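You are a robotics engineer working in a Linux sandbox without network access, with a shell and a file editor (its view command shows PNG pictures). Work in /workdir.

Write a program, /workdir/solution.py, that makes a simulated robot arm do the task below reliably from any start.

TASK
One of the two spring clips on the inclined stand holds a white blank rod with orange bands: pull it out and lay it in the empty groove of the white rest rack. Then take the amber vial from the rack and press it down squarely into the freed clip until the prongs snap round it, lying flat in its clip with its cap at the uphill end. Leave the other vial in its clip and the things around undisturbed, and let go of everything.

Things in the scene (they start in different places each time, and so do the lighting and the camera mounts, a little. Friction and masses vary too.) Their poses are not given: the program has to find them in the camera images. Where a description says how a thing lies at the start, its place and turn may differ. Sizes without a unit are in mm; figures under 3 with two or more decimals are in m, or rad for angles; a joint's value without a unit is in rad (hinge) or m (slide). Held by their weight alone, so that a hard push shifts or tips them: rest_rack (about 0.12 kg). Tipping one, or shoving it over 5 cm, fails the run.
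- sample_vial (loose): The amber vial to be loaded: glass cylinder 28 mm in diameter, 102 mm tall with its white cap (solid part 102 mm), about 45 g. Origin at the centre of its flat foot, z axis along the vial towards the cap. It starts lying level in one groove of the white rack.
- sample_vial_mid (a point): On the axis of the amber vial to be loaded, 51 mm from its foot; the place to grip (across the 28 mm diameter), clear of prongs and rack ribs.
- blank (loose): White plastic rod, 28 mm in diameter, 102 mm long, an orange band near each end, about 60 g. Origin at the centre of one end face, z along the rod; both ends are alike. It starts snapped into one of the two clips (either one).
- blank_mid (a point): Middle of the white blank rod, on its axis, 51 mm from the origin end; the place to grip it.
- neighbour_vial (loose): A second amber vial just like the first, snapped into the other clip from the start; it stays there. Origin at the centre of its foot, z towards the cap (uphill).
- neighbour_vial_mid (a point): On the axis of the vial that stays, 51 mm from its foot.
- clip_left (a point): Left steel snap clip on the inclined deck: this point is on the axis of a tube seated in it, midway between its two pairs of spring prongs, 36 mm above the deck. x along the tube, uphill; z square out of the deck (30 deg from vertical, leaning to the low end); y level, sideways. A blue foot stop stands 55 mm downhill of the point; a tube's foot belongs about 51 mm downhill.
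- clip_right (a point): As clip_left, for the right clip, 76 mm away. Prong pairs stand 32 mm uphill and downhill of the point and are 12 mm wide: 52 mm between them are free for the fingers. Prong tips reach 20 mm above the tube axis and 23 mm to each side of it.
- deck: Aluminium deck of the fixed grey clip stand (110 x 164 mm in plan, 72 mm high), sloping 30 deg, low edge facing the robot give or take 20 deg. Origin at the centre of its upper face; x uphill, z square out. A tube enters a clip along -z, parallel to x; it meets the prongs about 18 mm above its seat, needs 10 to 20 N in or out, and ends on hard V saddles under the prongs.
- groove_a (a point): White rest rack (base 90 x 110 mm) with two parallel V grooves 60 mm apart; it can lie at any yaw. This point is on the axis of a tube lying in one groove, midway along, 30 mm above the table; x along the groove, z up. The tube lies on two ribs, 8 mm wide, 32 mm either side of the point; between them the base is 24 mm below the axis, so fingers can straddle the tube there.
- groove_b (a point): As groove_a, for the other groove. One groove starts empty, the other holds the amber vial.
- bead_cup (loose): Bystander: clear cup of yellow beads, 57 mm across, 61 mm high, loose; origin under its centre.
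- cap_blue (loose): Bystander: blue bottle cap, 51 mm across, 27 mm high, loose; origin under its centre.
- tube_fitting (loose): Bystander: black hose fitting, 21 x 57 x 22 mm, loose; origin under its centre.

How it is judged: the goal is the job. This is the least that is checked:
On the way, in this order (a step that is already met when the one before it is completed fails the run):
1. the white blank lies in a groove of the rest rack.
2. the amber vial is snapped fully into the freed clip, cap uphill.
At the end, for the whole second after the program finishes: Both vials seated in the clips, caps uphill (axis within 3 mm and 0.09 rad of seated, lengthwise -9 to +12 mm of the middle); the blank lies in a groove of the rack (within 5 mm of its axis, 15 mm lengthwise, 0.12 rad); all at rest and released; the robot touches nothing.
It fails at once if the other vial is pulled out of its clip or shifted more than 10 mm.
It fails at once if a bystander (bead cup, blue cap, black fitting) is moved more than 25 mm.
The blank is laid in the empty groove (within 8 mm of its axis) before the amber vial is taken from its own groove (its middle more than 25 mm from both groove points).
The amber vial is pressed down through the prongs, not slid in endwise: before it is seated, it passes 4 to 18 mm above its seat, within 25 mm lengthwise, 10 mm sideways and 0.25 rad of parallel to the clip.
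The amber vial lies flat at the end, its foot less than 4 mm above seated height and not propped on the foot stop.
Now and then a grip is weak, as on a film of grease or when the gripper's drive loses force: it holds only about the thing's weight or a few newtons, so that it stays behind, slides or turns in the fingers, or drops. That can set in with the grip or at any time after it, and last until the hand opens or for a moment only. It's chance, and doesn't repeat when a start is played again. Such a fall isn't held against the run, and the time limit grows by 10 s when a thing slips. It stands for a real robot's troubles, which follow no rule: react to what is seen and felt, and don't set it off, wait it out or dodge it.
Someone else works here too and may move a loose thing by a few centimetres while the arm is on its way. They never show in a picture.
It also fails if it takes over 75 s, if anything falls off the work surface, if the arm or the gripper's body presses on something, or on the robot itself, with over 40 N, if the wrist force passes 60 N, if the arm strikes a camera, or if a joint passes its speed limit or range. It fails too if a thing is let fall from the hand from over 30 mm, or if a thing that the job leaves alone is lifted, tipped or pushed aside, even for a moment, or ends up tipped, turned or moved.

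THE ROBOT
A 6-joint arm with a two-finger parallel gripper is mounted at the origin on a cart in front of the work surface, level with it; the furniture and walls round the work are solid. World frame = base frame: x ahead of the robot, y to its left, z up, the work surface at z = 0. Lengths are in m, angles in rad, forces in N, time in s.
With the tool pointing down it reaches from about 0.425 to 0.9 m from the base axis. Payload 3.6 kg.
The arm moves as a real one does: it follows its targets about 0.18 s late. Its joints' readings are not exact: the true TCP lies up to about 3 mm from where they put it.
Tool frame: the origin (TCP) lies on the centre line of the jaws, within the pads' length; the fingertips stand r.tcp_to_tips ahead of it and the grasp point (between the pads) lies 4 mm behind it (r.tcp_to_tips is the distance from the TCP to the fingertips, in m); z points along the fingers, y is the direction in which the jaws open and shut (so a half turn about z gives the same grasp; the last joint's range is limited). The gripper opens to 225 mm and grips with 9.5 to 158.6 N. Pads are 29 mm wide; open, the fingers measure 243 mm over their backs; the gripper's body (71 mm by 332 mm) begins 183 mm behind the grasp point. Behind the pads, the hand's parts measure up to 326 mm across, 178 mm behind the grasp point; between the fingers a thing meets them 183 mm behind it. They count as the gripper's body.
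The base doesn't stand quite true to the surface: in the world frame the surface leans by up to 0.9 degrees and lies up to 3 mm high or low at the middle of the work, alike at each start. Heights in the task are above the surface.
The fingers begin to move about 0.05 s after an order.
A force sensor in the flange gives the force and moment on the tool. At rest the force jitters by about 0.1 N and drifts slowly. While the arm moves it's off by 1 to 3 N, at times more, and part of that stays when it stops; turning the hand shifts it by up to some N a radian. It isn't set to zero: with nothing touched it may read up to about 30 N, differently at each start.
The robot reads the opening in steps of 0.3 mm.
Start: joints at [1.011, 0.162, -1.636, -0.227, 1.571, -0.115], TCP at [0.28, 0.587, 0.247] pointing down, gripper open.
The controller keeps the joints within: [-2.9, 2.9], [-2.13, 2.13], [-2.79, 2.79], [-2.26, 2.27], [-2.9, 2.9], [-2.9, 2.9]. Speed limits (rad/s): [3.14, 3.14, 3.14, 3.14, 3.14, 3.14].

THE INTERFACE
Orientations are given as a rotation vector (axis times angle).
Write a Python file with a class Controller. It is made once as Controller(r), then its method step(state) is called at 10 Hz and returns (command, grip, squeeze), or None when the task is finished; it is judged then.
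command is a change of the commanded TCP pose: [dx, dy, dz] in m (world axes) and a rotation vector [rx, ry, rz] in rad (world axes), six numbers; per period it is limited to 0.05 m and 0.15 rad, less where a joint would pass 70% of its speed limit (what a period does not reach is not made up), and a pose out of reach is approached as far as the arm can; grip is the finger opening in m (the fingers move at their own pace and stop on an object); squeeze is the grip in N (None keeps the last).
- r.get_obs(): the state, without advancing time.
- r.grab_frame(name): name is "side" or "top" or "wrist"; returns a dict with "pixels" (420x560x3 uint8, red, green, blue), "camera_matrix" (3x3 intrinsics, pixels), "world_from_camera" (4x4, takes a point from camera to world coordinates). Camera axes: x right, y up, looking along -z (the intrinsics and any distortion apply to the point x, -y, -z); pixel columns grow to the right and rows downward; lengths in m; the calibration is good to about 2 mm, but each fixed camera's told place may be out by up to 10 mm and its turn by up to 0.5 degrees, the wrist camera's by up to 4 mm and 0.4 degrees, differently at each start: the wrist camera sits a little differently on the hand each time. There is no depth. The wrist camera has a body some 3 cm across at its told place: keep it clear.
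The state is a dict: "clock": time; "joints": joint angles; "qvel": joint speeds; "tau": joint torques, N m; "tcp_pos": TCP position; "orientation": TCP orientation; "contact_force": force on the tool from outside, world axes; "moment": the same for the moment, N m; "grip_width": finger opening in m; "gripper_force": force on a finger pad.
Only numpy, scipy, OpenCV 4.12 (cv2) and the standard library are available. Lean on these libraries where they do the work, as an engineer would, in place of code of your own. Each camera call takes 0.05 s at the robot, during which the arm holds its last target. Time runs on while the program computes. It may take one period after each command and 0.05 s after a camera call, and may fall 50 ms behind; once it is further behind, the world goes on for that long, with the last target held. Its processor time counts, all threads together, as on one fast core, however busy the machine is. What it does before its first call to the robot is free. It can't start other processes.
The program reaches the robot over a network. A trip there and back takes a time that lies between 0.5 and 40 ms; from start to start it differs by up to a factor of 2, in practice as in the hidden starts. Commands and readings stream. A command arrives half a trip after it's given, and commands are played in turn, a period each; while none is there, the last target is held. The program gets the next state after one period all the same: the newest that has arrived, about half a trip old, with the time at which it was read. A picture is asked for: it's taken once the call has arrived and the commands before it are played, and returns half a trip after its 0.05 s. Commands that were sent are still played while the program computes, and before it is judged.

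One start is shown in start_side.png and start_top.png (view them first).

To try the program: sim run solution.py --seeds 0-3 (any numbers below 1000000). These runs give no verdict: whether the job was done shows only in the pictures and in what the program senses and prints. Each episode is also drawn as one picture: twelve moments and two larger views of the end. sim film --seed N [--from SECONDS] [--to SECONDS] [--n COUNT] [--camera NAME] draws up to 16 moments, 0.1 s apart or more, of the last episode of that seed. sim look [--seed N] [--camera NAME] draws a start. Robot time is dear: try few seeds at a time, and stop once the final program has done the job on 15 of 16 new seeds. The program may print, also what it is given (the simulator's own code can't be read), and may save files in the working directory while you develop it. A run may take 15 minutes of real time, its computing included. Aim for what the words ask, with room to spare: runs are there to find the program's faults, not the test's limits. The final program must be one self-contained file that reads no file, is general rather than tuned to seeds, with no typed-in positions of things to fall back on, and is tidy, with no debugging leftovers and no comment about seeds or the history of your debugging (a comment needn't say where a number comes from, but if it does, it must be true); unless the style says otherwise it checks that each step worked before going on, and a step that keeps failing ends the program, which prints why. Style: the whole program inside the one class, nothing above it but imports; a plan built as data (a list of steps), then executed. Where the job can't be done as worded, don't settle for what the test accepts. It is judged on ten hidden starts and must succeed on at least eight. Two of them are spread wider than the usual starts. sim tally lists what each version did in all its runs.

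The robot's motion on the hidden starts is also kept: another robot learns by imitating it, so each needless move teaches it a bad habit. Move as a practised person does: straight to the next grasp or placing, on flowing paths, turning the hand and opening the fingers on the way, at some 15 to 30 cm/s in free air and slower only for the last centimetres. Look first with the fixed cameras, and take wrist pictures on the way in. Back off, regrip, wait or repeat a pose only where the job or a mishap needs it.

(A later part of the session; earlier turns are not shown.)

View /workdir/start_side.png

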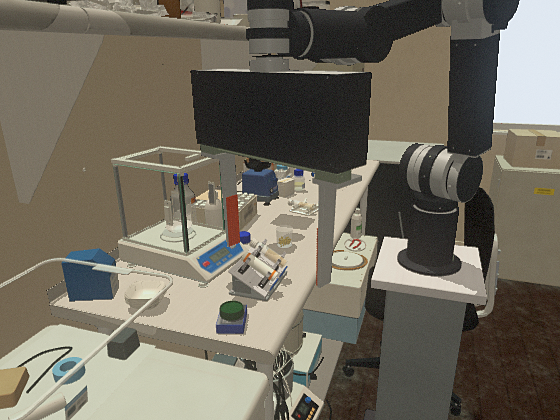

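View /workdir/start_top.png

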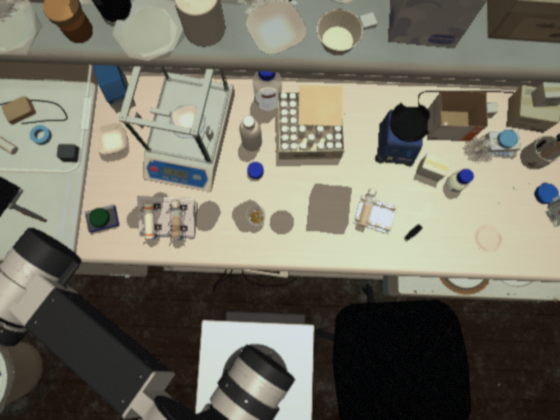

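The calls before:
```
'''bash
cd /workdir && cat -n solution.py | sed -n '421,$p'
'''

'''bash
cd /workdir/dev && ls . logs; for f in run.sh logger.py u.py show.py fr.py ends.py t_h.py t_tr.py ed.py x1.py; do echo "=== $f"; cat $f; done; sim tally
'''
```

```text
   421	        if place == "bench":
   422	            return pose
   423	        return self.leave_room(pose, self.clip if place == "clip" else self.groove(name), place)
   424	
   425	    def judge_place(self, name):
   426	        """Tells from a tube's pose what it lies on, and whether it is where it belongs."""
   427	        pose = self.tube[name]
   428	        for place, middle in (("clip", self.clip), ("rack", self.groove(name))):
   429	            along, aside, above = self.offset(pose, middle)
   430	            if abs(along) < 0.04 and abs(aside) < 0.0045 and abs(np.sin(pose[3] - middle[3])) < 0.09 and above > -0.012:
   431	                break
   432	        else:
   433	            self.place[name] = "bench"
   434	            if pose[2] < self.settled(pose, "bench")[2] + 0.008:
   435	                self.tube[name] = self.settled(pose, "bench")
   436	            return
   437	        self.place[name] = place
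   438	        seated = above < 0.006
   439	        self.tube[name] = self.shifted(middle, [along, aside, 0 if seated else above])
   440	        if name == "blank" and place == "rack" and seated and abs(along) < 0.01:
   441	            self.finished.add(name)
   442	            self.rack[2] = self.tube["vial"][2] = middle[2] + above / 2
   443	        elif name == "vial" and np.cos(pose[3] - middle[3]) < 0:
   444	            self.tube[name] = self.reversed(self.tube[name])
   445	        elif name == "vial" and place == "clip" and seated and -0.004 < along < 0.008:
   446	            self.finished.add(name)
   447	
   448	    # ------------------------------------------------------------------ choosing the hand's pose
   449	
   450	    def choose_hold(self, name):
   451	        """Picks how the fingers take a tube, to suit both where it lies and where it goes.
   452	
   453	        They slant towards the cap, which shares the deck's slope between the two places: the arm
   454	        cannot lean the full 30 degrees this near its base. The half-turned grip is for tight spots.
   455	        """
   456	        place = self.place[name]
   457	        goal = (self.groove(name), "rack") if name == "blank" else (self.seat(), "clip")
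   458	        poses = [self.tube[name]]
   459	        if name == "blank" and place != "clip":
   460	            poses.append(self.reversed(poses[0]))
   461	        options = []
   462	        for pose, turn, slant in itertools.product(poses, (0.0, np.pi), np.radians(np.arange(0, 23, 3.75))):
   463	            hold = np.array([np.cos(turn) * (0.003 if name == "vial" else 0.001), 0, 0, turn, slant, 0])
   464	            ends = self.best_stance(pose, place, hold), self.best_stance(*goal, hold)
   465	            hold[2] = min(self.GRIP_DEPTH, *(end.depth for end in ends)) - self.tips
   466	            cost = sum(end.cost for end in ends) + ((slant - 0.17) / 0.2) ** 2 + 4 * (turn != self.hold[3])
   467	            options.append((cost, hold, pose))
   468	        _, self.hold, self.tube[name] = min(options, key=lambda option: option[0])
   469	
   470	    def stance(self, pose, place):
   471	        stance = self.best_stance(pose, place, self.hold, self.hold[2] + self.tips)
   472	        if not stance.feasible:
   473	            raise self.Fault("the hand cannot reach there")
   474	        return stance
   475	
   476	    def best_stance(self, pose, place, hold, depth=0.005):
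   477	        """The hand's pose for a tube at `pose`, leaning about the tube for reach and clearance."""
   478	        leans = np.zeros(1) if place == "clip" else np.radians(np.arange(-24, 25, 3))
   479	        leaning = self.rotation(pose) * Rotation.from_euler("x", leans)
   480	        turns = leaning * self.rotation(hold).inv()
   481	        ups = leaning.apply([0, 0, 1])
   482	        points = pose[:3] - turns.apply(hold[:3])
   483	        corner = 0.0145 * abs(np.sin(hold[4])) * np.cos(leans) + (self.OPENING[place] / 2 + 0.009) * np.abs(np.sin(leans))
   484	        depths = (self.ROOM[place] - 0.003 - corner) / (np.cos(hold[4]) * np.cos(leans))
   485	        hovers = points + ups * self.HOVER / ups[:, 2:]
   486	        joints = self.joints(points, turns)
   487	        slack = np.minimum(self.slack(joints), self.slack(self.joints(hovers, turns)))
   488	        clear = np.minimum(self.clearance(points, turns), self.clearance(hovers, turns))
   489	        yaws = joints[:, 0] - joints[:, 5]
   490	        feasible = (slack > 0.02) & (clear > 0) & (depths > depth - 0.0015)
   491	        shortfalls = [(0.22 - slack) / 0.08, (0.03 - clear) / 0.012, (self.GRIP_DEPTH - depths) / 0.004, np.abs(leans) / 0.35]
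   492	        cost = (np.maximum(shortfalls, 0) ** 2).sum(axis=0) + 0.5 * np.abs(yaws - self.command[3]) + 100 * ~feasible
   493	        k = cost.argmin()
   494	        return Record(pose=self.hand_pose(points[k], turns[k], yaws[k]), up=ups[k],
   495	                      depth=depths[k], cost=cost[k], feasible=feasible[k])
   496	
   497	    def detour(self, start, end):
   498	        """How far the way between two hand poses should bow to pass over the stand and the furniture."""
   499	        bows = np.array(list(itertools.product((0, -0.025, -0.05, -0.075, 0.025), (0,), (0.01, 0.03, 0.05, 0.07))))
   500	        shares = np.linspace(0.05, 0.95, 12)[:, None]
   501	        poses = np.tile(start + shares * (end - start), (len(bows), 1, 1))
   502	        poses[:, :, :3] += bows[:, None] * np.sin(np.pi * shares)
   503	        poses = poses.reshape(-1, 6)
   504	        points, turns = poses[:, :3], self.hand_rotation(poses)
   505	        shortfalls = [(0.15 - self.slack(self.joints(points, turns))) / 0.05,
   506	                      (0.025 - self.clearance(points, turns)) / 0.008, (self.safe_level(points) - points[:, 2]) / 0.008]
   507	        cost = (np.maximum(shortfalls, 0) ** 2).sum(axis=0).reshape(len(bows), -1).max(axis=1)
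   508	        return bows[(cost + np.linalg.norm(bows, axis=1) / 0.04).argmin()]
   509	
   510	    def safe_level(self, points):
   511	        """How high the hand has to be for a tube in it to pass over the stand and the things around."""
   512	        beside_stand = np.linalg.norm(points[..., :2] - self.stand_middle()[:2], axis=-1) - 0.12
   513	        return self.clip[2] + self.HOVER - 0.008 - np.clip(beside_stand, 0, 0.045)
   514	
   515	    def slack(self, joints):
   516	        return (self.JOINT_RANGE - np.abs(joints)).min(axis=1)
   517	
   518	    def joints(self, points, turns):
   519	        """Inverse kinematics, elbow up, for a batch of hand poses."""
   520	        frames = turns.as_matrix()
   521	        wrist = points + self.TOOL * frames[:, :, 2]
   522	        radius = np.maximum(np.hypot(wrist[:, 0], wrist[:, 1]), self.OFFSET)
   523	        base = np.arctan2(wrist[:, 1], wrist[:, 0]) - np.arcsin(self.OFFSET / radius)
   524	        frames = Rotation.from_euler("z", -base).as_matrix() @ frames
   525	        tilt = np.arctan2(frames[:, 2, 2], -frames[:, 0, 2])
   526	        link = np.stack([np.sin(tilt), np.zeros_like(tilt), np.cos(tilt)], axis=1)
   527	        out = np.sqrt(radius ** 2 - self.OFFSET ** 2) - self.WRIST * link[:, 0]
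   528	        high = wrist[:, 2] - self.SHOULDER - self.WRIST * link[:, 2]
   529	        upper, fore = self.UPPER_ARM, self.FOREARM
   530	        elbow = np.arccos(np.clip((out ** 2 + high ** 2 - upper ** 2 - fore ** 2) / (2 * upper * fore), -1, 1))
   531	        shoulder = np.arctan2(out, high) - np.arctan2(fore * np.sin(elbow), upper + fore * np.cos(elbow))
   532	        spin = np.arctan2((link * frames[:, :, 1]).sum(axis=1), (link * frames[:, :, 0]).sum(axis=1))
   533	        return np.stack([base, shoulder, -elbow, tilt - shoulder - elbow, np.arccos(frames[:, 1, 2]), spin], axis=1)
   534	
   535	    def clearance(self, points, turns):
   536	        hull = (points[:, None] + self.hull @ turns.as_matrix().transpose(0, 2, 1))[:, :, None]
   537	        outside = np.maximum(self.KEEP_OUT[:, 0] - hull, hull - self.KEEP_OUT[:, 1])
   538	        distance = np.linalg.norm(np.maximum(outside, 0), axis=3) + np.minimum(outside.max(axis=3), 0)
   539	        return distance.min(axis=(1, 2))
   540	
   541	    @staticmethod
   542	    def above(stance, height):
   543	        return stance.pose + np.r_[stance.up * height, 0, 0, 0]
   544	
   545	    def over(self, stance, rise):
   546	        return self.above(stance, rise / stance.up[2])
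   547	
   548	    @staticmethod
   549	    def height(stance, point):
   550	        return (point[:3] - stance.pose[:3]) @ stance.up
   551	
   552	    # ------------------------------------------------------------------ motion
   553	
   554	    def target(self):
   555	        return self.command + self.queue.sum(axis=0)
   556	
   557	    def glide(self, pose, speed, bow=np.zeros(3)):
   558	        """Adds a smooth stroke to those under way, so that together they end at `pose`."""
   559	        change = pose - self.target()
   560	        length = np.hypot(np.linalg.norm(change[:3]), 2.5 * np.linalg.norm(bow))
   561	        periods = max(length / speed, np.linalg.norm(change[3:]) / self.TURN_SPEED) / self.PERIOD
   562	        cruise = max(1, int(np.ceil(periods - 0.2)))
   563	        ramp = min(6, 3 + cruise // 3)
   564	        shares = np.convolve(np.ones(cruise), np.hanning(ramp + 2)[1:-1])
   565	        self.queue = np.pad(self.queue, ((0, max(0, len(shares) - len(self.queue))), (0, 0)))
   566	        progress = np.r_[0, shares.cumsum() / shares.sum()]
   567	        path = np.outer(progress, change) + np.outer(np.sin(np.pi * progress), np.r_[bow, 0, 0, 0])
   568	        self.queue[:len(shares)] += np.diff(path, axis=0)
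   569	
   570	    def rise(self, level):
   571	        target = self.target()
   572	        if target[2] < level - 0.002:
   573	            self.glide(target + np.r_[self.up * (level - target[2]) / self.up[2], 0, 0, 0], self.DESCENT_SPEED)
   574	
   575	    def brake(self):
   576	        fast = len(self.queue) and np.linalg.norm(self.queue[0, :3]) > 0.012
   577	        self.queue = np.outer([0.6, 0.25], self.queue[0]) if fast else self.queue[:0]
   578	
   579	    def next_command(self):
   580	        """The next queued change, slowed where the controller would otherwise cut it short."""
   581	        if not len(self.queue):
   582	            return np.zeros(6)
   583	        change = self.queue[0].copy()
   584	        poses = np.array([self.command, self.command + change])
   585	        turns = self.hand_rotation(poses)
   586	        swing = np.abs(np.diff(self.joints(poses[:, :3], turns), axis=0)).max()
   587	        excess = max(1.0, swing / 0.2, (turns[1] * turns[0].inv()).magnitude() / 0.145)
   588	        if excess > 1.0:
   589	            rest = change * (1 - 1 / excess)
   590	            self.queue = np.pad(self.queue, ((0, len(self.queue) == 1), (0, 0)))
   591	            self.queue[1:] += rest / (len(self.queue) - 1)
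   592	            change -= rest
   593	        self.queue = self.queue[1:]
   594	        self.command = self.command + change
   595	        return np.r_[change[:3], (self.hand_rotation(self.command) * turns[0].inv()).as_rotvec()]
   596	
   597	    def wait(self, left=0, until=None, force_limit=None):
   598	        """Lets the queued motion run until `left` periods of it remain, or until a condition holds."""
   599	        while len(self.queue) > left and not (until and until()):
   600	            yield from self.pause(1, force_limit)
   601	
   602	    def pause(self, periods, force_limit=None):
   603	        """Lets time pass while watching the grip and, if a limit is given, the force."""
   604	        for _ in range(periods):
   605	            yield
   606	            if self.held and self.state["grip_width"] < 2 * self.RADIUS - 0.005:
   607	                self.held = None
   608	                raise self.Fault("it slipped out of the fingers")
   609	            if force_limit and np.linalg.norm(self.force()) > force_limit:
   610	                yield from self.back_off("the hand met something")
   611	
   612	    def force(self):
   613	        return self.state["contact_force"] - self.tare
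   614	
   615	    # ------------------------------------------------------------------ poses
   616	
   617	    @staticmethod
   618	    def rotation(pose):
   619	        return Rotation.from_euler("ZYX", pose[..., 3:] * [1, -1, 1])
   620	
   621	    @staticmethod
   622	    def hand_rotation(pose):
   623	        return Rotation.from_rotvec(pose[..., [4, 5, 3]] * [1, 1, 0]) * Rotation.from_euler("z", pose[..., 3])
   624	
   625	    @staticmethod
   626	    def hand_pose(point, turn, yaw_near):
   627	        tilt, _ = Rotation.align_vectors(turn.apply([0, 0, 1]), [0, 0, 1])
   628	        yaw = (tilt.inv() * turn).as_rotvec()[2]
   629	        return np.r_[point, yaw + 2 * np.pi * np.round((yaw_near - yaw) / (2 * np.pi)), tilt.as_rotvec()[:2]]
   630	
   631	    @staticmethod
   632	    def matrix(point, turn):
   633	        return np.vstack([np.c_[turn.as_matrix(), point], [0, 0, 0, 1]])
   634	
   635	    def shifted(self, pose, offset):
   636	        return pose + np.r_[self.rotation(pose).apply(offset), 0, 0, 0]
   637	
   638	    def offset(self, pose, frame):
   639	        return self.rotation(frame).inv().apply(pose[:3] - frame[:3])
   640	
   641	    def reversed(self, pose, about=0.0):
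   642	        """A tube's pose end for end, turned about a point on its axis."""
   643	        pose = self.shifted(pose, [2 * about, 0, 0])
   644	        return np.r_[pose[:3], pose[3] + np.pi, -pose[4], 0]
   645	
   646	    # ------------------------------------------------------------------ finding things
   647	
   648	    def find_stand(self, view):
   649	        """The clip that holds the blank, and the side on which the other vial lies."""
   650	        spots = self.warm_spots(view, self.HEIGHT["clip"] + self.FILL_MIDDLE * np.sin(self.SLOPE))
   651	        yaws = np.radians(np.arange(-49, 50, 7))
   652	        found = [(*match, side) for side in (1, -1) for match in self.hunt(
   653	            view, self.stand_edges(side), spots, [self.FILL_MIDDLE, side * self.CLIP_GAP, 0], yaws, self.SLOPE)]
   654	        if not found or max(match[0] for match in found) < 0.2:
   655	            raise self.Fault("the clip stand is not in sight")
   656	        _, clip, self.neighbour_side = max(found, key=lambda match: match[0])
   657	        self.clip = self.settled(clip, "clip")
   658	        self.tube["blank"] = self.clip.copy()
   659	
   660	    def find_rack(self, view):
   661	        """The amber vial that is not in the stand, and the rack under it."""
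   662	        spots = self.warm_spots(view, self.HEIGHT["rack"])
   663	        spots = spots[np.linalg.norm(spots[:, :2] - self.stand_middle()[:2], axis=1) > 0.1]
   664	        found = []
   665	        for score, vial in self.hunt(view, self.marks["vial"], spots, [self.FILL_MIDDLE, 0, 0],
   666	                                     np.radians(np.arange(0, 180, 10))):
< truncated lines 247-347 >
...(self.SLIDES - self.hold_slide) < 0.0012].max(axis=1)
   768	        both = scans.sum(axis=0)
   769	        if np.any(strength < 0.35 * self.hold_strength) or both.max() > 1.4 * strength.sum():
   770	            self.slipped = True
   771	            self.hold[0] = self.grasped[0] + self.SLIDES[both.argmax()] * np.cos(self.hold[3])
   772	
   773	    @staticmethod
   774	    def sight_line(view, pose):
   775	        line = pose[:3] - view.eye
   776	        return np.r_[line / np.linalg.norm(line), 0, 0, 0]
   777	
   778	    @staticmethod
   779	    def angle_between(vectors, vector):
   780	        return np.arctan2(np.linalg.norm(np.cross(vectors, vector), axis=1), vectors @ vector)
   781	
   782	    # ------------------------------------------------------------------ pictures
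   783	
   784	    def picture(self):
   785	        """Takes a wrist picture, and keeps the arm moving before working on it."""
   786	        frame = self.r.grab_frame("wrist")
   787	        opening = self.state["grip_width"]
   788	        yield from self.pause(1)
   789	        return self.wrist_view(frame, opening)
   790	
   791	    def wrist_view(self, frame, opening):
   792	        """The scene without the hand and what it holds; `of_hand` is the view in the hand's frame."""
   793	        of_hand = self.view(frame, self.mount)
   794	        for side in (-1, 1):
   795	            inner = side * (opening / 2 - 0.0005)
   796	            self.blank_out(of_hand, [(x * half, inner + side * y * thick, z) for x in (-1, 1) for y in (0, 1)
   797	                                     for half, thick, z in ((0.016, 0.011, -self.tips - 0.001), (0.019, 0.02, 0.18))])
   798	            self.blank_out(of_hand, itertools.product((-0.02, 0.028), (inner, side * 0.17), (0.165, 0.185)))
   799	        self.blank_out(of_hand, itertools.product((-0.04, 0.038), (-0.17, 0.17), (0.185,)))
   800	        maps = [channel.copy() for channel in of_hand.maps]
   801	        if self.held:
   802	            rim = [(x, 0.016 * np.cos(a), 0.016 * np.sin(a)) for x in (-0.07, 0.075) for a in np.arange(8) * np.pi / 4]
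   803	            self.blank_out(self.viewpoint(frame, self.mount, maps), self.hold[:3] + self.rotation(self.hold).apply(rim))
   804	        view = self.viewpoint(frame, frame["world_from_camera"] @ self.camera_fix, maps)
   805	        view.of_hand = of_hand
   806	        return view
   807	
   808	    def calibrate(self):
   809	        """Measures the wrist camera's place on the hand from how it sees the open pads."""
   810	        frame = self.r.grab_frame("wrist")
   811	        told = np.linalg.inv(self.matrix(self.command[:3], self.hand_rotation(self.command))) @ frame["world_from_camera"]
   812	        score, pads = self.refine(self.view(frame, told), [self.pad_edges(self.state["grip_width"])],
   813	                                  np.zeros(6), self.AXES[:3] * 0.003, 6)
   814	        if score < 0.3:
   815	            raise self.Fault("the wrist camera does not see the pads")
   816	        self.mount = np.linalg.inv(self.matrix(pads[:3], self.rotation(pads))) @ told
   817	        self.camera_fix = np.linalg.inv(told) @ self.mount
   818	
   819	    def view(self, frame, camera=None):
   820	        """A picture as two channels in which shadows matter little: warmth of hue, and log brightness.
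   821	
   822	        Yellow, as of the beads, does not count as warm. The fixed camera shows it paler than the wrist's.
   823	        """
   824	        logs = cv2.log(cv2.GaussianBlur(cv2.LUT(frame["pixels"], self.tones), (0, 0), 0.7) + 8)
   825	        sample = logs[::6, ::6].reshape(-1, 3)
   826	        white = np.median(sample[sample[:, 1] >= np.median(sample[:, 1])], axis=0)
   827	        red, green, blue = (channel - level for channel, level in zip(cv2.split(logs), white))
   828	        redness, yellowness = red - green, green - blue
   829	        too_yellow = np.maximum(yellowness - 2 * np.maximum(redness, 0) - (0.1 if camera is None else 0.35), 0)
   830	        warmth = np.maximum(redness + 0.5 * yellowness - 3 * cv2.dilate(too_yellow, np.ones((5, 5))), -0.12)
   831	        return self.viewpoint(frame, frame["world_from_camera"] if camera is None else camera, [warmth, green])
   832	
   833	    @staticmethod
   834	    def viewpoint(frame, camera, maps):
   835	        intrinsics = frame["camera_matrix"]
   836	        return Record(maps=maps, eye=camera[:3, 3], focal=intrinsics[0, 0],
   837	                      projection=intrinsics @ np.diag([1, -1, -1]) @ camera[:3, :3].T)
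   838	
   839	    @staticmethod
   840	    def project(view, points):
   841	        pixels = (points - view.eye) @ view.projection.T
   842	        return pixels[:, :2] / pixels[:, 2:]
   843	
   844	    def blank_out(self, view, corners):
   845	        """Marks the pixels covered by a convex body as unknown."""
   846	        outline = cv2.convexHull(np.round(self.project(view, np.array(list(corners)))).astype(np.int32))
   847	        for channel in view.maps:
   848	            cv2.fillConvexPoly(channel, outline, np.nan)
   849	
   850	    def warm_spots(self, view, level, size=0.009):
   851	        """The most amber or orange spots within the arm's reach, as points at the given height."""
   852	        warmth = np.nan_to_num(view.maps[self.WARMTH])
   853	        sigma = size * view.focal / (view.eye[2] - level)
   854	        blobs = cv2.GaussianBlur(warmth, (0, 0), sigma) - cv2.blur(warmth, (int(9 * sigma) | 1,) * 2)
   855	        rows, columns = np.nonzero((blobs == cv2.dilate(blobs, np.ones((7, 7)))) & (blobs > 0.015))
   856	        rays = np.c_[columns, rows, np.ones(len(rows))] @ np.linalg.inv(view.projection).T
   857	        points = (view.eye + rays * (level - view.eye[2]) / rays[:, 2:])[np.argsort(-blobs[rows, columns])]
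   858	        return points[(points[:, 0] > 0.33) & (points[:, 0] < 0.68) & (np.abs(points[:, 1]) < 0.55)][:20]
   859	
   860	    # ------------------------------------------------------------------ edge matching
   861	
   862	    def hunt(self, view, model, spots, feature, yaws, pitch=0.0):
   863	        """The best few matches of a model that has its point `feature` on one of the spots."""
   864	        if not len(spots):
   865	            return []
   866	        poses = np.array([[*spot, yaw, pitch, 0] for spot in spots for yaw in yaws])
   867	        poses[:, :3] -= self.rotation(poses).apply(feature)
   868	        poses = (poses[:, None] + self.lattice(self.AXES[:2] * 0.006, (1, 1))).reshape(-1, 6)
   869	        scores = self.score(view, model, poses, 0.006)
   870	        matches = []
   871	        for _ in range(3):
   872	            best = poses[scores.argmax()]
   873	            scores[np.linalg.norm(poses[:, :2] - best[:2], axis=1) < 0.025] = -1
   874	            matches.append(self.refine(view, model, best, self.AXES[[0, 1, 3]] * [[0.004], [0.004], [0.07]], 3))
   875	        return matches
   876	
   877	    def refine(self, view, model, pose, steps, halvings, coarse=True):
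   878	        """Climbs to the best match near `pose` by ever smaller steps; returns its score and pose."""
   879	        finest_gap = 2 * np.linalg.norm(pose[:3] - view.eye) / view.focal
   880	        moves = self.lattice(steps, [1] * len(steps))
   881	        for scale in 0.5 ** np.arange(halvings):
   882	            for _ in range(3):
   883	                poses = pose + moves * scale
   884	                scores = self.score(view, model, poses, max(finest_gap, 0.003 * scale * coarse))
   885	                pose = poses[scores.argmax()]
   886	                if scores.argmax() == len(moves) // 2:
   887	                    break
   888	        return scores.max(), pose
   889	
   890	    def score(self, view, model, poses, gap):
   891	        """For each pose, how well the picture changes across the model's edges, from -1 to 1."""
   892	        frames = self.rotation(poses).as_matrix()
   893	        total = 0.0
   894	        for part in model:
   895	            origins, axes = poses[:, :3] + frames @ part.origin, frames
   896	            if part.shape != "flat":
   897	                axes = self.facing(frames[:, :, 0], view.eye - origins, part.shape == "solid")
   898	            points = np.vstack([part.points - part.outward * min(gap, part.depth), part.points + part.outward * gap])
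   899	            pixels = np.float32(view.projection @ axes) @ np.float32(points.T)
   900	            pixels += np.float32((origins - view.eye) @ view.projection.T)[:, :, None]
   901	            columns, rows = pixels[:, 0] / pixels[:, 2], pixels[:, 1] / pixels[:, 2]
   902	            steps = [np.subtract(*np.hsplit(cv2.remap(view.maps[channel], columns, rows, cv2.INTER_LINEAR,
   903	                                                      borderValue=np.nan), 2)) / contrast
   904	                     for channel, contrast in part.contrast.items()]
   905	            strength = steps[0] if len(steps) == 1 else np.hypot(*steps)
   906	            total = total + part.weight * np.nansum(np.tanh(strength), axis=1)
   907	        return total / sum(part.weight * len(part.points) for part in model)
   908	
   909	    def share_shown(self, view, model, pose):
   910	        """The share of a model that falls in the picture and is not hidden by the hand."""
   911	        points = np.vstack([part.points + part.origin for part in model])
   912	        pixels = np.float32(self.project(view, pose[:3] + self.rotation(pose).apply(points)))
   913	        return np.isfinite(cv2.remap(view.maps[0], pixels[None], None, cv2.INTER_NEAREST, borderValue=np.nan)).mean()
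   914	
   915	    @staticmethod
   916	    def facing(along, to_eye, solid):
   917	        """Frames of a cylinder rolled to face the eye; for a solid one, turned over if seen from its foot."""
   918	        ahead = (to_eye * along).sum(axis=1, keepdims=True)
   919	        up = to_eye - ahead * along
   920	        up *= np.where(solid & (ahead < 0), -1, 1) / np.linalg.norm(up, axis=1, keepdims=True)
   921	        return np.stack([along, np.cross(up, along), up], axis=2)
   922	
   923	    @staticmethod
   924	    def lattice(steps, counts, turn=np.zeros(6), turns=0):
   925	        multiples = np.meshgrid(*(np.arange(-n, n + 1) for n in (*counts, turns)), indexing="ij")
   926	        return np.stack(multiples, axis=-1).reshape(-1, len(counts) + 1) @ np.vstack([*steps, turn])
   927	
   928	    def own_axes(self, pose):
   929	        return np.c_[self.rotation(pose).as_matrix().T, np.zeros((3, 3))]
   930	
   931	    # ------------------------------------------------------------------ edge models
   932	
   933	    def fill_edges(self, y=0.0, which=("sides", "foot", "top", "rim")):
   934	        """The outline of the amber fill, and the near rim of its paler top face."""
   935	        foot, top, radius = -0.0487, 0.0109, 0.012
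   936	        edges = {"sides": self.rectangle(foot, top, -radius, radius, 0, 0.005, (0, 2)), "foot": self.arc(foot, radius, -1),
   937	                 "top": self.arc(top, -radius, 1), "rim": self.arc(top, radius, 1)}
   938	        return self.part([edges[name] for name in which], {self.WARMTH: 0.2}, origin=(0, y, 0), shape="solid")
   939	
   940	    def neck_edges(self):
   941	        """The vial's clear shoulder and white cap, which tell one end from the other."""
   942	        edges = [self.rectangle(0.016, 0.04, -0.014, 0.014, 0, 0.005, (0, 2)),
   943	                 self.rectangle(0.046, 0.06, -0.0125, 0.0125, 0, 0.003, (0, 2)),
   944	                 self.arc(0.045, 0.0125, -1), self.arc(0.061, -0.0125, 1)]
   945	        return self.part(edges, {self.WARMTH: 0.08, self.BRIGHTNESS: 0.2}, shape="solid")
   946	
   947	    def band_edges(self, *bands):
   948	        half, radius = 0.0026, 0.0141
   949	        edges = []
   950	        for x in bands:
   951	            edges += [self.rectangle(x - half, x + half, -radius, radius, 0, 0.0015, (0, 2)),
   952	                      self.arc(x - half, radius, -1), self.arc(x + half, radius, 1)]
   953	        return self.part(edges, {self.WARMTH: 0.5}, shape="skin", depth=half)
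   954	
   955	    def stand_edges(self, side):
   956	        """The blank in its clip, the other vial beside it, and the black feet of the prongs."""
   957	        feet = [self.rectangle(x - 0.009, x + 0.009, y - 0.025, y + 0.025, -0.033, 0.007)
   958	                for x in (-0.032, 0.032) for y in (0, side * self.CLIP_GAP)]
   959	        return [*self.marks["blank"], self.fill_edges(side * self.CLIP_GAP),
   960	                self.part(feet, {self.BRIGHTNESS: -0.7}, weight=0.7, depth=0.006)]
   961	
   962	    def plate_edges(self):
   963	        return self.part([self.rectangle(-0.045, 0.045, -0.055, 0.055, -0.024, 0.007)],
   964	                         {self.WARMTH: 0.04, self.BRIGHTNESS: 0.12})
   965	
   966	    def pad_edges(self, opening):
   967	        """The red pads: two edges of each one's inner face show, and two of its back."""
   968	        edges = []
   969	        for side, (recess, which) in itertools.product((-1, 1), ((0.0009, (0, 3)), (0.0027, (1, 2)))):
   970	            points, outward = self.rectangle(-0.013, 0.013, -self.tips, 0.0943, side * (opening / 2 + recess), 0.004, which)
   971	            edges.append((points[:, [0, 2, 1]], outward[:, [0, 2, 1]]))
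   972	        return self.part(edges, {self.WARMTH: 0.8})
   973	
   974	    @staticmethod
   975	    def part(edges, contrast, weight=1.0, origin=(0, 0, 0), shape="flat", depth=np.inf):
   976	        """Edge points with the change expected across them; with two channels, any change counts."""
   977	        points, outward = (np.vstack(rows) for rows in zip(*edges))
   978	        return Record(points=points, outward=outward, contrast=contrast, weight=weight,
   979	                      origin=np.array(origin, float), shape=shape, depth=depth)
   980	
   981	    @staticmethod
   982	    def rectangle(x0, x1, y0, y1, z, spacing, which=range(4)):
   983	        corners = np.array([(x0, y0, z), (x1, y0, z), (x1, y1, z), (x0, y1, z), (x0, y0, z)])
   984	        points, outward = [], []
   985	        for k in which:
   986	            side = corners[k + 1] - corners[k]
   987	            length = np.linalg.norm(side)
   988	            count = max(1, round(length / spacing))
   989	            points.append(corners[k] + np.outer((np.arange(count) + 0.5) / count, side))
   990	            outward.append(np.tile([side[1] / length, -side[0] / length, 0], (count, 1)))
   991	        return np.vstack(points), np.vstack(outward)
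   992	
   993	    @staticmethod
   994	    def arc(x, radius, direction):
   995	        angles = np.radians(np.linspace(35, 145, 7))
   996	        points = np.c_[np.full(len(angles), x), radius * np.cos(angles), radius * np.sin(angles)]
   997	        return points, np.tile([direction, 0, 0], (len(angles), 1))
```

```text
.:
ed.py
ends.py
fr.py
kin.py
last.txt
logged.py
logger.py
logs
m.png
m5.png
p1.pkl
probe0.py
probe1.py
run.sh
show.py
side.png
start_1799218232179.pkl
t_cal.py
t_h.py
t_plan.py
t_top.py
t_top2.py
t_top3.py
t_top4.py
t_tr.py
t_w.py
t_y.py
t_z.py
top.png
top_0.png
top_1.png
top_10.png
top_11.png
top_12.png
top_13.png
top_14.png
top_15.png
top_16.png
top_17.png
top_18.png
top_19.png
top_2.png
top_20.png
top_21.png
top_22.png
top_23.png
top_24.png
top_25.png
top_26.png
top_27.png
top_28.png
top_29.png
top_3.png
top_30.png
top_31.png
top_32.png
top_33.png
top_34.png
top_35.png
top_36.png
top_37.png
top_38.png
top_39.png
top_4.png
top_40.png
top_41.png
top_42.png
top_43.png
top_44.png
top_45.png
top_46.png
top_47.png
top_48.png
top_49.png
top_5.png
top_50.png
top_51.png
top_52.png
top_53.png
top_54.png
top_55.png
top_56.png
top_57.png
top_58.png
top_59.png
top_6.png
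top_60.png
top_61.png
top_62.png
top_63.png
top_7.png
top_8.png
top_9.png
u.py
vis.py
x1.py

logs:
1799219576240.pkl
1799220607113.pkl
1799220607143.pkl
1799220607178.pkl
1799221097249.pkl
1799221409178.pkl
1799221413954.pkl
1799221414118.pkl
1799221414992.pkl
1799221825819.pkl
1799221825903.pkl
1799221826010.pkl
1799221826698.pkl
1799222191639.pkl
1799222191949.pkl
1799222192136.pkl
1799222192260.pkl
s0.pkl
s1.pkl
s10.pkl
s11.pkl
s12.pkl
s13.pkl
s14.pkl
s2.pkl
s3.pkl
s4.pkl
s5.pkl
s6.pkl
s7.pkl
s8.pkl
s9.pkl
=== run.sh
#!/bin/bash
# usage: run.sh seeds [extra.py]
cd /workdir; mkdir -p dev/logs; cat solution.py dev/logger.py $2 > dev/logged.py
sim run dev/logged.py --seeds $1 | tee dev/last.txt
python3 - <<'P'
import re,os
for seed,log in re.findall(r'seed (\d+): (?:(?!\nseed \d+:).)*?log (\d+\.pkl)',open('/workdir/dev/last.txt').read(),re.S):
    l='/workdir/dev/logs/s%s.pkl'%seed
    if os.path.lexists(l): os.remove(l)
    os.symlink(log,l)
P
=== logger.py


import pickle as _pk, time as _tm, os as _os
_Base = Controller
class _R:
    def __init__(s, r, o): s.r=r; s.o=o; s.tcp_to_tips=r.tcp_to_tips
    def get_obs(s): return s.r.get_obs()
    def grab_frame(s, n):
        f=s.r.grab_frame(n); s.o._w(('frame',n,f,s.o._snap())); return f
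class Controller(_Base):
    def __init__(s, r):
        s._f=open('/workdir/dev/logs/%d.pkl'%int(_tm.time()*1000),'wb'); print('log',_os.path.basename(s._f.name))
        super().__init__(_R(r,s))
    def _w(s,x): _pk.dump(x,s._f); s._f.flush()
    def _snap(s):
        return {k:v for k,v in vars(s).items() if k in ('state','command','held','hold','tube','place','clip','rack','free_side','neighbour_side','tare','up','mount','camera_fix','grip','slipped','finished','hold_pixels','shown_hold','squeeze')}
    def step(s, st):
        t=_tm.process_time(); out=super().step(st); s._w(('step',_tm.process_time()-t,out,s._snap())); return out
=== u.py
import numpy as np, pickle, glob, cv2
from scipy.spatial.transform import Rotation as Rot
np.set_printoptions(precision=4,suppress=True,linewidth=200)
def ray(f,u,v):
    K=f['camera_matrix'];T=f['world_from_camera']
    d=np.array([(u-K[0,2])/K[0,0],-(v-K[1,2])/K[1,1],-1.]); d=T[:3,:3]@d
    return T[:3,3],d/np.linalg.norm(d)
def onz(f,u,v,z):
    o,d=ray(f,u,v); return o+d*(z-o[2])/d[2]
def proj(f,P):
    K=f['camera_matrix'];T=f['world_from_camera']
    c=(np.asarray(P)-T[:3,3])@T[:3,:3]
    return np.stack([K[0,2]+K[0,0]*c[...,0]/-c[...,2],K[1,2]-K[1,1]*c[...,1]/-c[...,2]],-1)
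def tri(obs):
    A=np.zeros((3,3));b=np.zeros(3)
    for f,u,v in obs:
        o,d=ray(f,u,v);M=np.eye(3)-np.outer(d,d);A+=M;b+=M@o
    return np.linalg.solve(A,b)
def ortho(f,c,ex,ey,half=(.08,.08),res=.00025):
    a=np.arange(-half[0],half[0],res);b=np.arange(-half[1],half[1],res)
    P=np.asarray(c)+a[None,:,None]*np.asarray(ex)+b[:,None,None]*np.asarray(ey)
    m=proj(f,P).astype(np.float32)
    return cv2.remap(f['pixels'][...,::-1],m[...,0],m[...,1],cv2.INTER_CUBIC)
def grid(im,step=40):
    im=im.copy()
    for i in range(0,im.shape[1],step):
        for j in range(0,im.shape[0],step): cv2.circle(im,(i,j),1,(0,0,255) if (i==im.shape[1]//2 or j==im.shape[0]//2) else (255,0,0),-1)
    return im
import sys; sys.path.insert(0,'/workdir')
def load(n):
    out=[];f=open(n if str(n).endswith('pkl') else f'/workdir/dev/logs/s{n}.pkl','rb')
    while True:
        try: out.append(pickle.load(f))
        except Exception: return out
class Fake:
    tcp_to_tips=.008
    def __init__(s,obs=None,frames=None): 
        s.obs=obs or pickle.load(open(glob.glob('/workdir/dev/start_*')[0],'rb'))['obs'];s.frames=frames
    def get_obs(s): return s.obs
    def grab_frame(s,n): return s.frames[n]
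=== show.py
from u import *
L=load(sys.argv[1]);a,b=(map(float,sys.argv[2:4]) if len(sys.argv)>2 else (0,99))
for e in L:
    s=e[3];st=s['state']
    if not a<=st['clock']<=b: continue
    if e[0]=='frame': print('   frame',e[1]);continue
    f=st['contact_force']-s['tare']
    print('%5.2f %3dms'%(st['clock'],e[1]*1e3),(s['command'][:3]*1e3).round(1),(st['tcp_pos']*1e3).round(1),'yaw %.2f'%s['command'][3],'F',f.round(1),'up %.1f'%(f@s['up']),'w %.1f g %.0f'%(st['grip_width']*1e3,st['gripper_force']),s['held'])
=== fr.py
from u import *
from solution import Controller as C
def replay(n):
    L=load(n);fr=[e for e in L if e[0]=='frame'];c=C(Fake(fr[0][3]['state']));out=[]
    for i,e in enumerate(L):
        if e[0]=='frame' and e[1]=='wrist' and 'mount' in e[3]:
            nxt=[x for x in L[i:] if x[0]=='step'];out.append((e[2],e[3],nxt[min(1,len(nxt)-1)][3]))
    return c,out
def draw(c,im,v,model,pose,col,k,off):
    for part in model:
        R=c.rotation(pose[None]).as_matrix();o=pose[None,:3]+R@part.origin
        if part.shape!='flat': R=c.facing(R[:,:,0],v.eye-o,part.shape=='solid')
        for a,b in c.project(v,part.points@R[0].T+o): cv2.circle(im,(int(((a-off[0]+.5)*k-.5)*8),int(((b-off[1]+.5)*k-.5)*8)),7,col,-1,cv2.LINE_AA,3)
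if __name__=='__main__':
    c,fs=replay(sys.argv[1]);ims=[];k=1.6;off=(100,90)
    for f,a,b in fs:
        v=c.view(f,f['world_from_camera']@a['camera_fix']);im=cv2.resize(f['pixels'][90:360,100:420,::-1],None,fx=k,fy=k,interpolation=cv2.INTER_CUBIC)
        draw(c,im,v,c.stand_edges(b['neighbour_side'])[1:],b['clip'],(0,255,0),k,off);draw(c,im,v,[c.plate_edges()],b['rack'],(255,0,0),k,off)
        for n in ('blank','vial'):
            if b['held']!=n: draw(c,im,v,c.marks[n],b['tube'][n],(0,255,255),k,off)
        cv2.putText(im,'%.1f'%a['state']['clock'],(5,20),0,.7,(0,0,255),2);ims.append(im)
        print('%.2f'%a['state']['clock'],'clip',b['clip'][:4],'rack',b['rack'][:4],'vial',b['tube']['vial'][:4],'blank',b['tube']['blank'][:4])
    while len(ims)%4: ims.append(ims[0]*0)
    cv2.imwrite('m.png',np.vstack([np.hstack(ims[i:i+4]) for i in range(0,len(ims),4)]))
=== ends.py
from u import *
import os
# final wrist/top views of the newest film per seed, with the TCP's path and speed
rows=[]
for n in sys.argv[1:]:
    f=max(glob.glob(f'/workdir/pics/film_*_{n}.png'),key=os.path.getmtime);im=cv2.imread(f)
    a=im[675+120:675+360,150:450];b=cv2.resize(im[675+130:675+290,700:1040],(510,240),interpolation=cv2.INTER_CUBIC)
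    S=[e[3]['state'] for e in load(n) if e[0]=='step'];P=np.array([s['tcp_pos'] for s in S]);T=np.array([s['clock'] for s in S])
    g=np.full((240,1100,3),255,np.uint8)
    cv2.polylines(g,[np.int32(np.c_[(0.62-P[:,1])*500,230-P[:,2]*800])],False,(0,0,0),1,cv2.LINE_AA)
    cv2.polylines(g,[np.int32(np.c_[(0.62-P[:,1])*500,330-P[:,0]*500])],False,(255,120,0),1,cv2.LINE_AA)
    v=np.linalg.norm(np.diff(P,axis=0),axis=1)/np.maximum(np.diff(T),1e-3);k=590/max(25,T[-1])
    cv2.line(g,(500,50),(1100,50),(200,200,200));cv2.polylines(g,[np.int32(np.c_[500+T[1:]*k,230-v*600])],False,(0,0,200),1,cv2.LINE_AA)
    cv2.putText(a:=a.copy(),n,(5,25),0,.8,(0,0,255),2);rows.append(np.hstack([a,b,g]))
cv2.imwrite('m.png',np.vstack(rows))
=== t_h.py
from fr import *
for n in sys.argv[1:]:
    c,fs=replay(n);held=None;out=[]
    for f,a,b in fs:
        if not a['held']: held=None;continue
        c.mount=a['mount'];c.camera_fix=a['camera_fix'];c.held=a['held']
        if held!=a['held']: c.hold=a['hold'].copy()
        v=c.wrist_view(f,a['state']['grip_width'])
        if held!=a['held']:
            c.note_hold(v);held=c.held;out.append('\n   %s s%.1f %s:'%(held,c.hold_slide*1e3,c.hold_strength.round(2)))
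            sc=c.scan_hold(v);out.append('(3mm:%s)'%(sc[:,np.abs(c.SLIDES-c.hold_slide-.003)<.0012].max(1)/c.hold_strength).round(1))
        else: c.slipped=False;c.check_hold(v);out.append('SLIP'*c.slipped+str((c.scan_hold(v)[:,np.abs(c.SLIDES-c.hold_slide)<.0012].max(1)/c.hold_strength).round(2)))
    print(n,' '.join(out))
=== t_tr.py
from fr import *
rng=np.random.default_rng(0)
for n in sys.argv[1:]:
    c,fs=replay(n);truth=fs[6][2]['tube']['vial'];out=[]
    for i in (3,4,5,6):
        f,a,b=fs[i];c.mount=a['mount'];c.camera_fix=a['camera_fix'];c.held=a['held'];c.shown_hold=a['hold'];v=c.wrist_view(f,a['state']['grip_width']);E=[]
        for k in range(6):
            p=truth+np.r_[rng.uniform(-.035,.035,2),0,rng.uniform(-.25,.25),0,0]*(k>0)
            try: q=c.track(v,'vial',p);E.append([*c.offset(q,truth)[:2]*1e3,c.score(v,c.marks['vial'],q[None],.0017)[0]/c.share_shown(v,c.marks['vial'],q)])
            except c.Fault: pass
        out.append('%d/6 '%len(E)+('e%.1f,%.1f q%.2f'%(*np.abs(E).max(0)[:2],np.min(E,0)[2]) if E else '')+' sh%.2f'%c.share_shown(v,c.marks['vial'],truth))
    print(n,' | '.join(out))
=== ed.py
s=open('/workdir/solution.py').read()
def rep(a,b,n=1):
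    global s
    assert s.count(a)==n,(s.count(a),a)
    s=s.replace(a,b)
def between(a,b,new):
    global s
    i=s.index(a);j=s.index(b,i);s=s[:i]+new+s[j:]
def save(): open('/workdir/solution.py','w').write(s)
=== x1.py

_L = Controller
class Controller(_L):
    n=0
    def press(s,name):
        s.n+=1
        if s.n>1:
            yield from _L.press(s,name)
            return
        seat=s.seat()
        st=yield from s.approach(lambda: s.stance(seat,"clip"), lambda v:0, short=0.03, early_look=False)
        yield from s.wait()
        s.glide(s.above(st,0.017),0.02); yield from s.wait(); yield from s.pause(3)
        s.tube[name]=seat
        yield from s.release("clip")
        for k in range(3):
            yield from s.pause(3); yield from s.picture()
        raise s.Fault("test: left on the prongs")
    def withdraw(s,name):
        s.squeeze=s.LIGHT
        t=s.target(); s.glide(t-np.r_[s.up*.002,0,0,0],.002); yield from s.wait(force_limit=40); yield from s.pause(3)
        yield from _L.withdraw(s,name)
version 1, dev/probe0.py: 1 runs, on seeds 0; peak wrist force 0 N, highest fall 0 mm, largest shift of a thing to be left alone 0 mm
version 2, dev/probe1.py: 1 runs, on seeds 0; peak wrist force 3 N, highest fall 0 mm, largest shift of a thing to be left alone 0 mm
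version 3, dev/logged.py: 1 runs, on seeds 0; peak wrist force 44 N, highest fall 0 mm, largest shift of a thing to be left alone 0 mm
version 4, dev/logged.py: 3 runs, on seeds 1-3; peak wrist force 56 N, highest fall 3 mm, largest shift of a thing to be left alone 0 mm
version 5, dev/logged.py: 1 runs, on seeds 1; peak wrist force 19 N, highest fall 19 mm, largest shift of a thing to be left alone 0 mm
version 6, dev/logged.py: 4 runs, on seeds 3-6; peak wrist force 23 N, highest fall 0 mm, largest shift of a thing to be left alone 0 mm
version 7, dev/logged.py: 4 runs, on seeds 7-10; peak wrist force 20 N, highest fall 15 mm, largest shift of a thing to be left alone 0 mm
version 8, dev/logged.py: 4 runs, on seeds 11-14; peak wrist force 24 N, highest fall 1 mm, largest shift of a thing to be left alone 0 mm
The program as it stands hasn't run.
```

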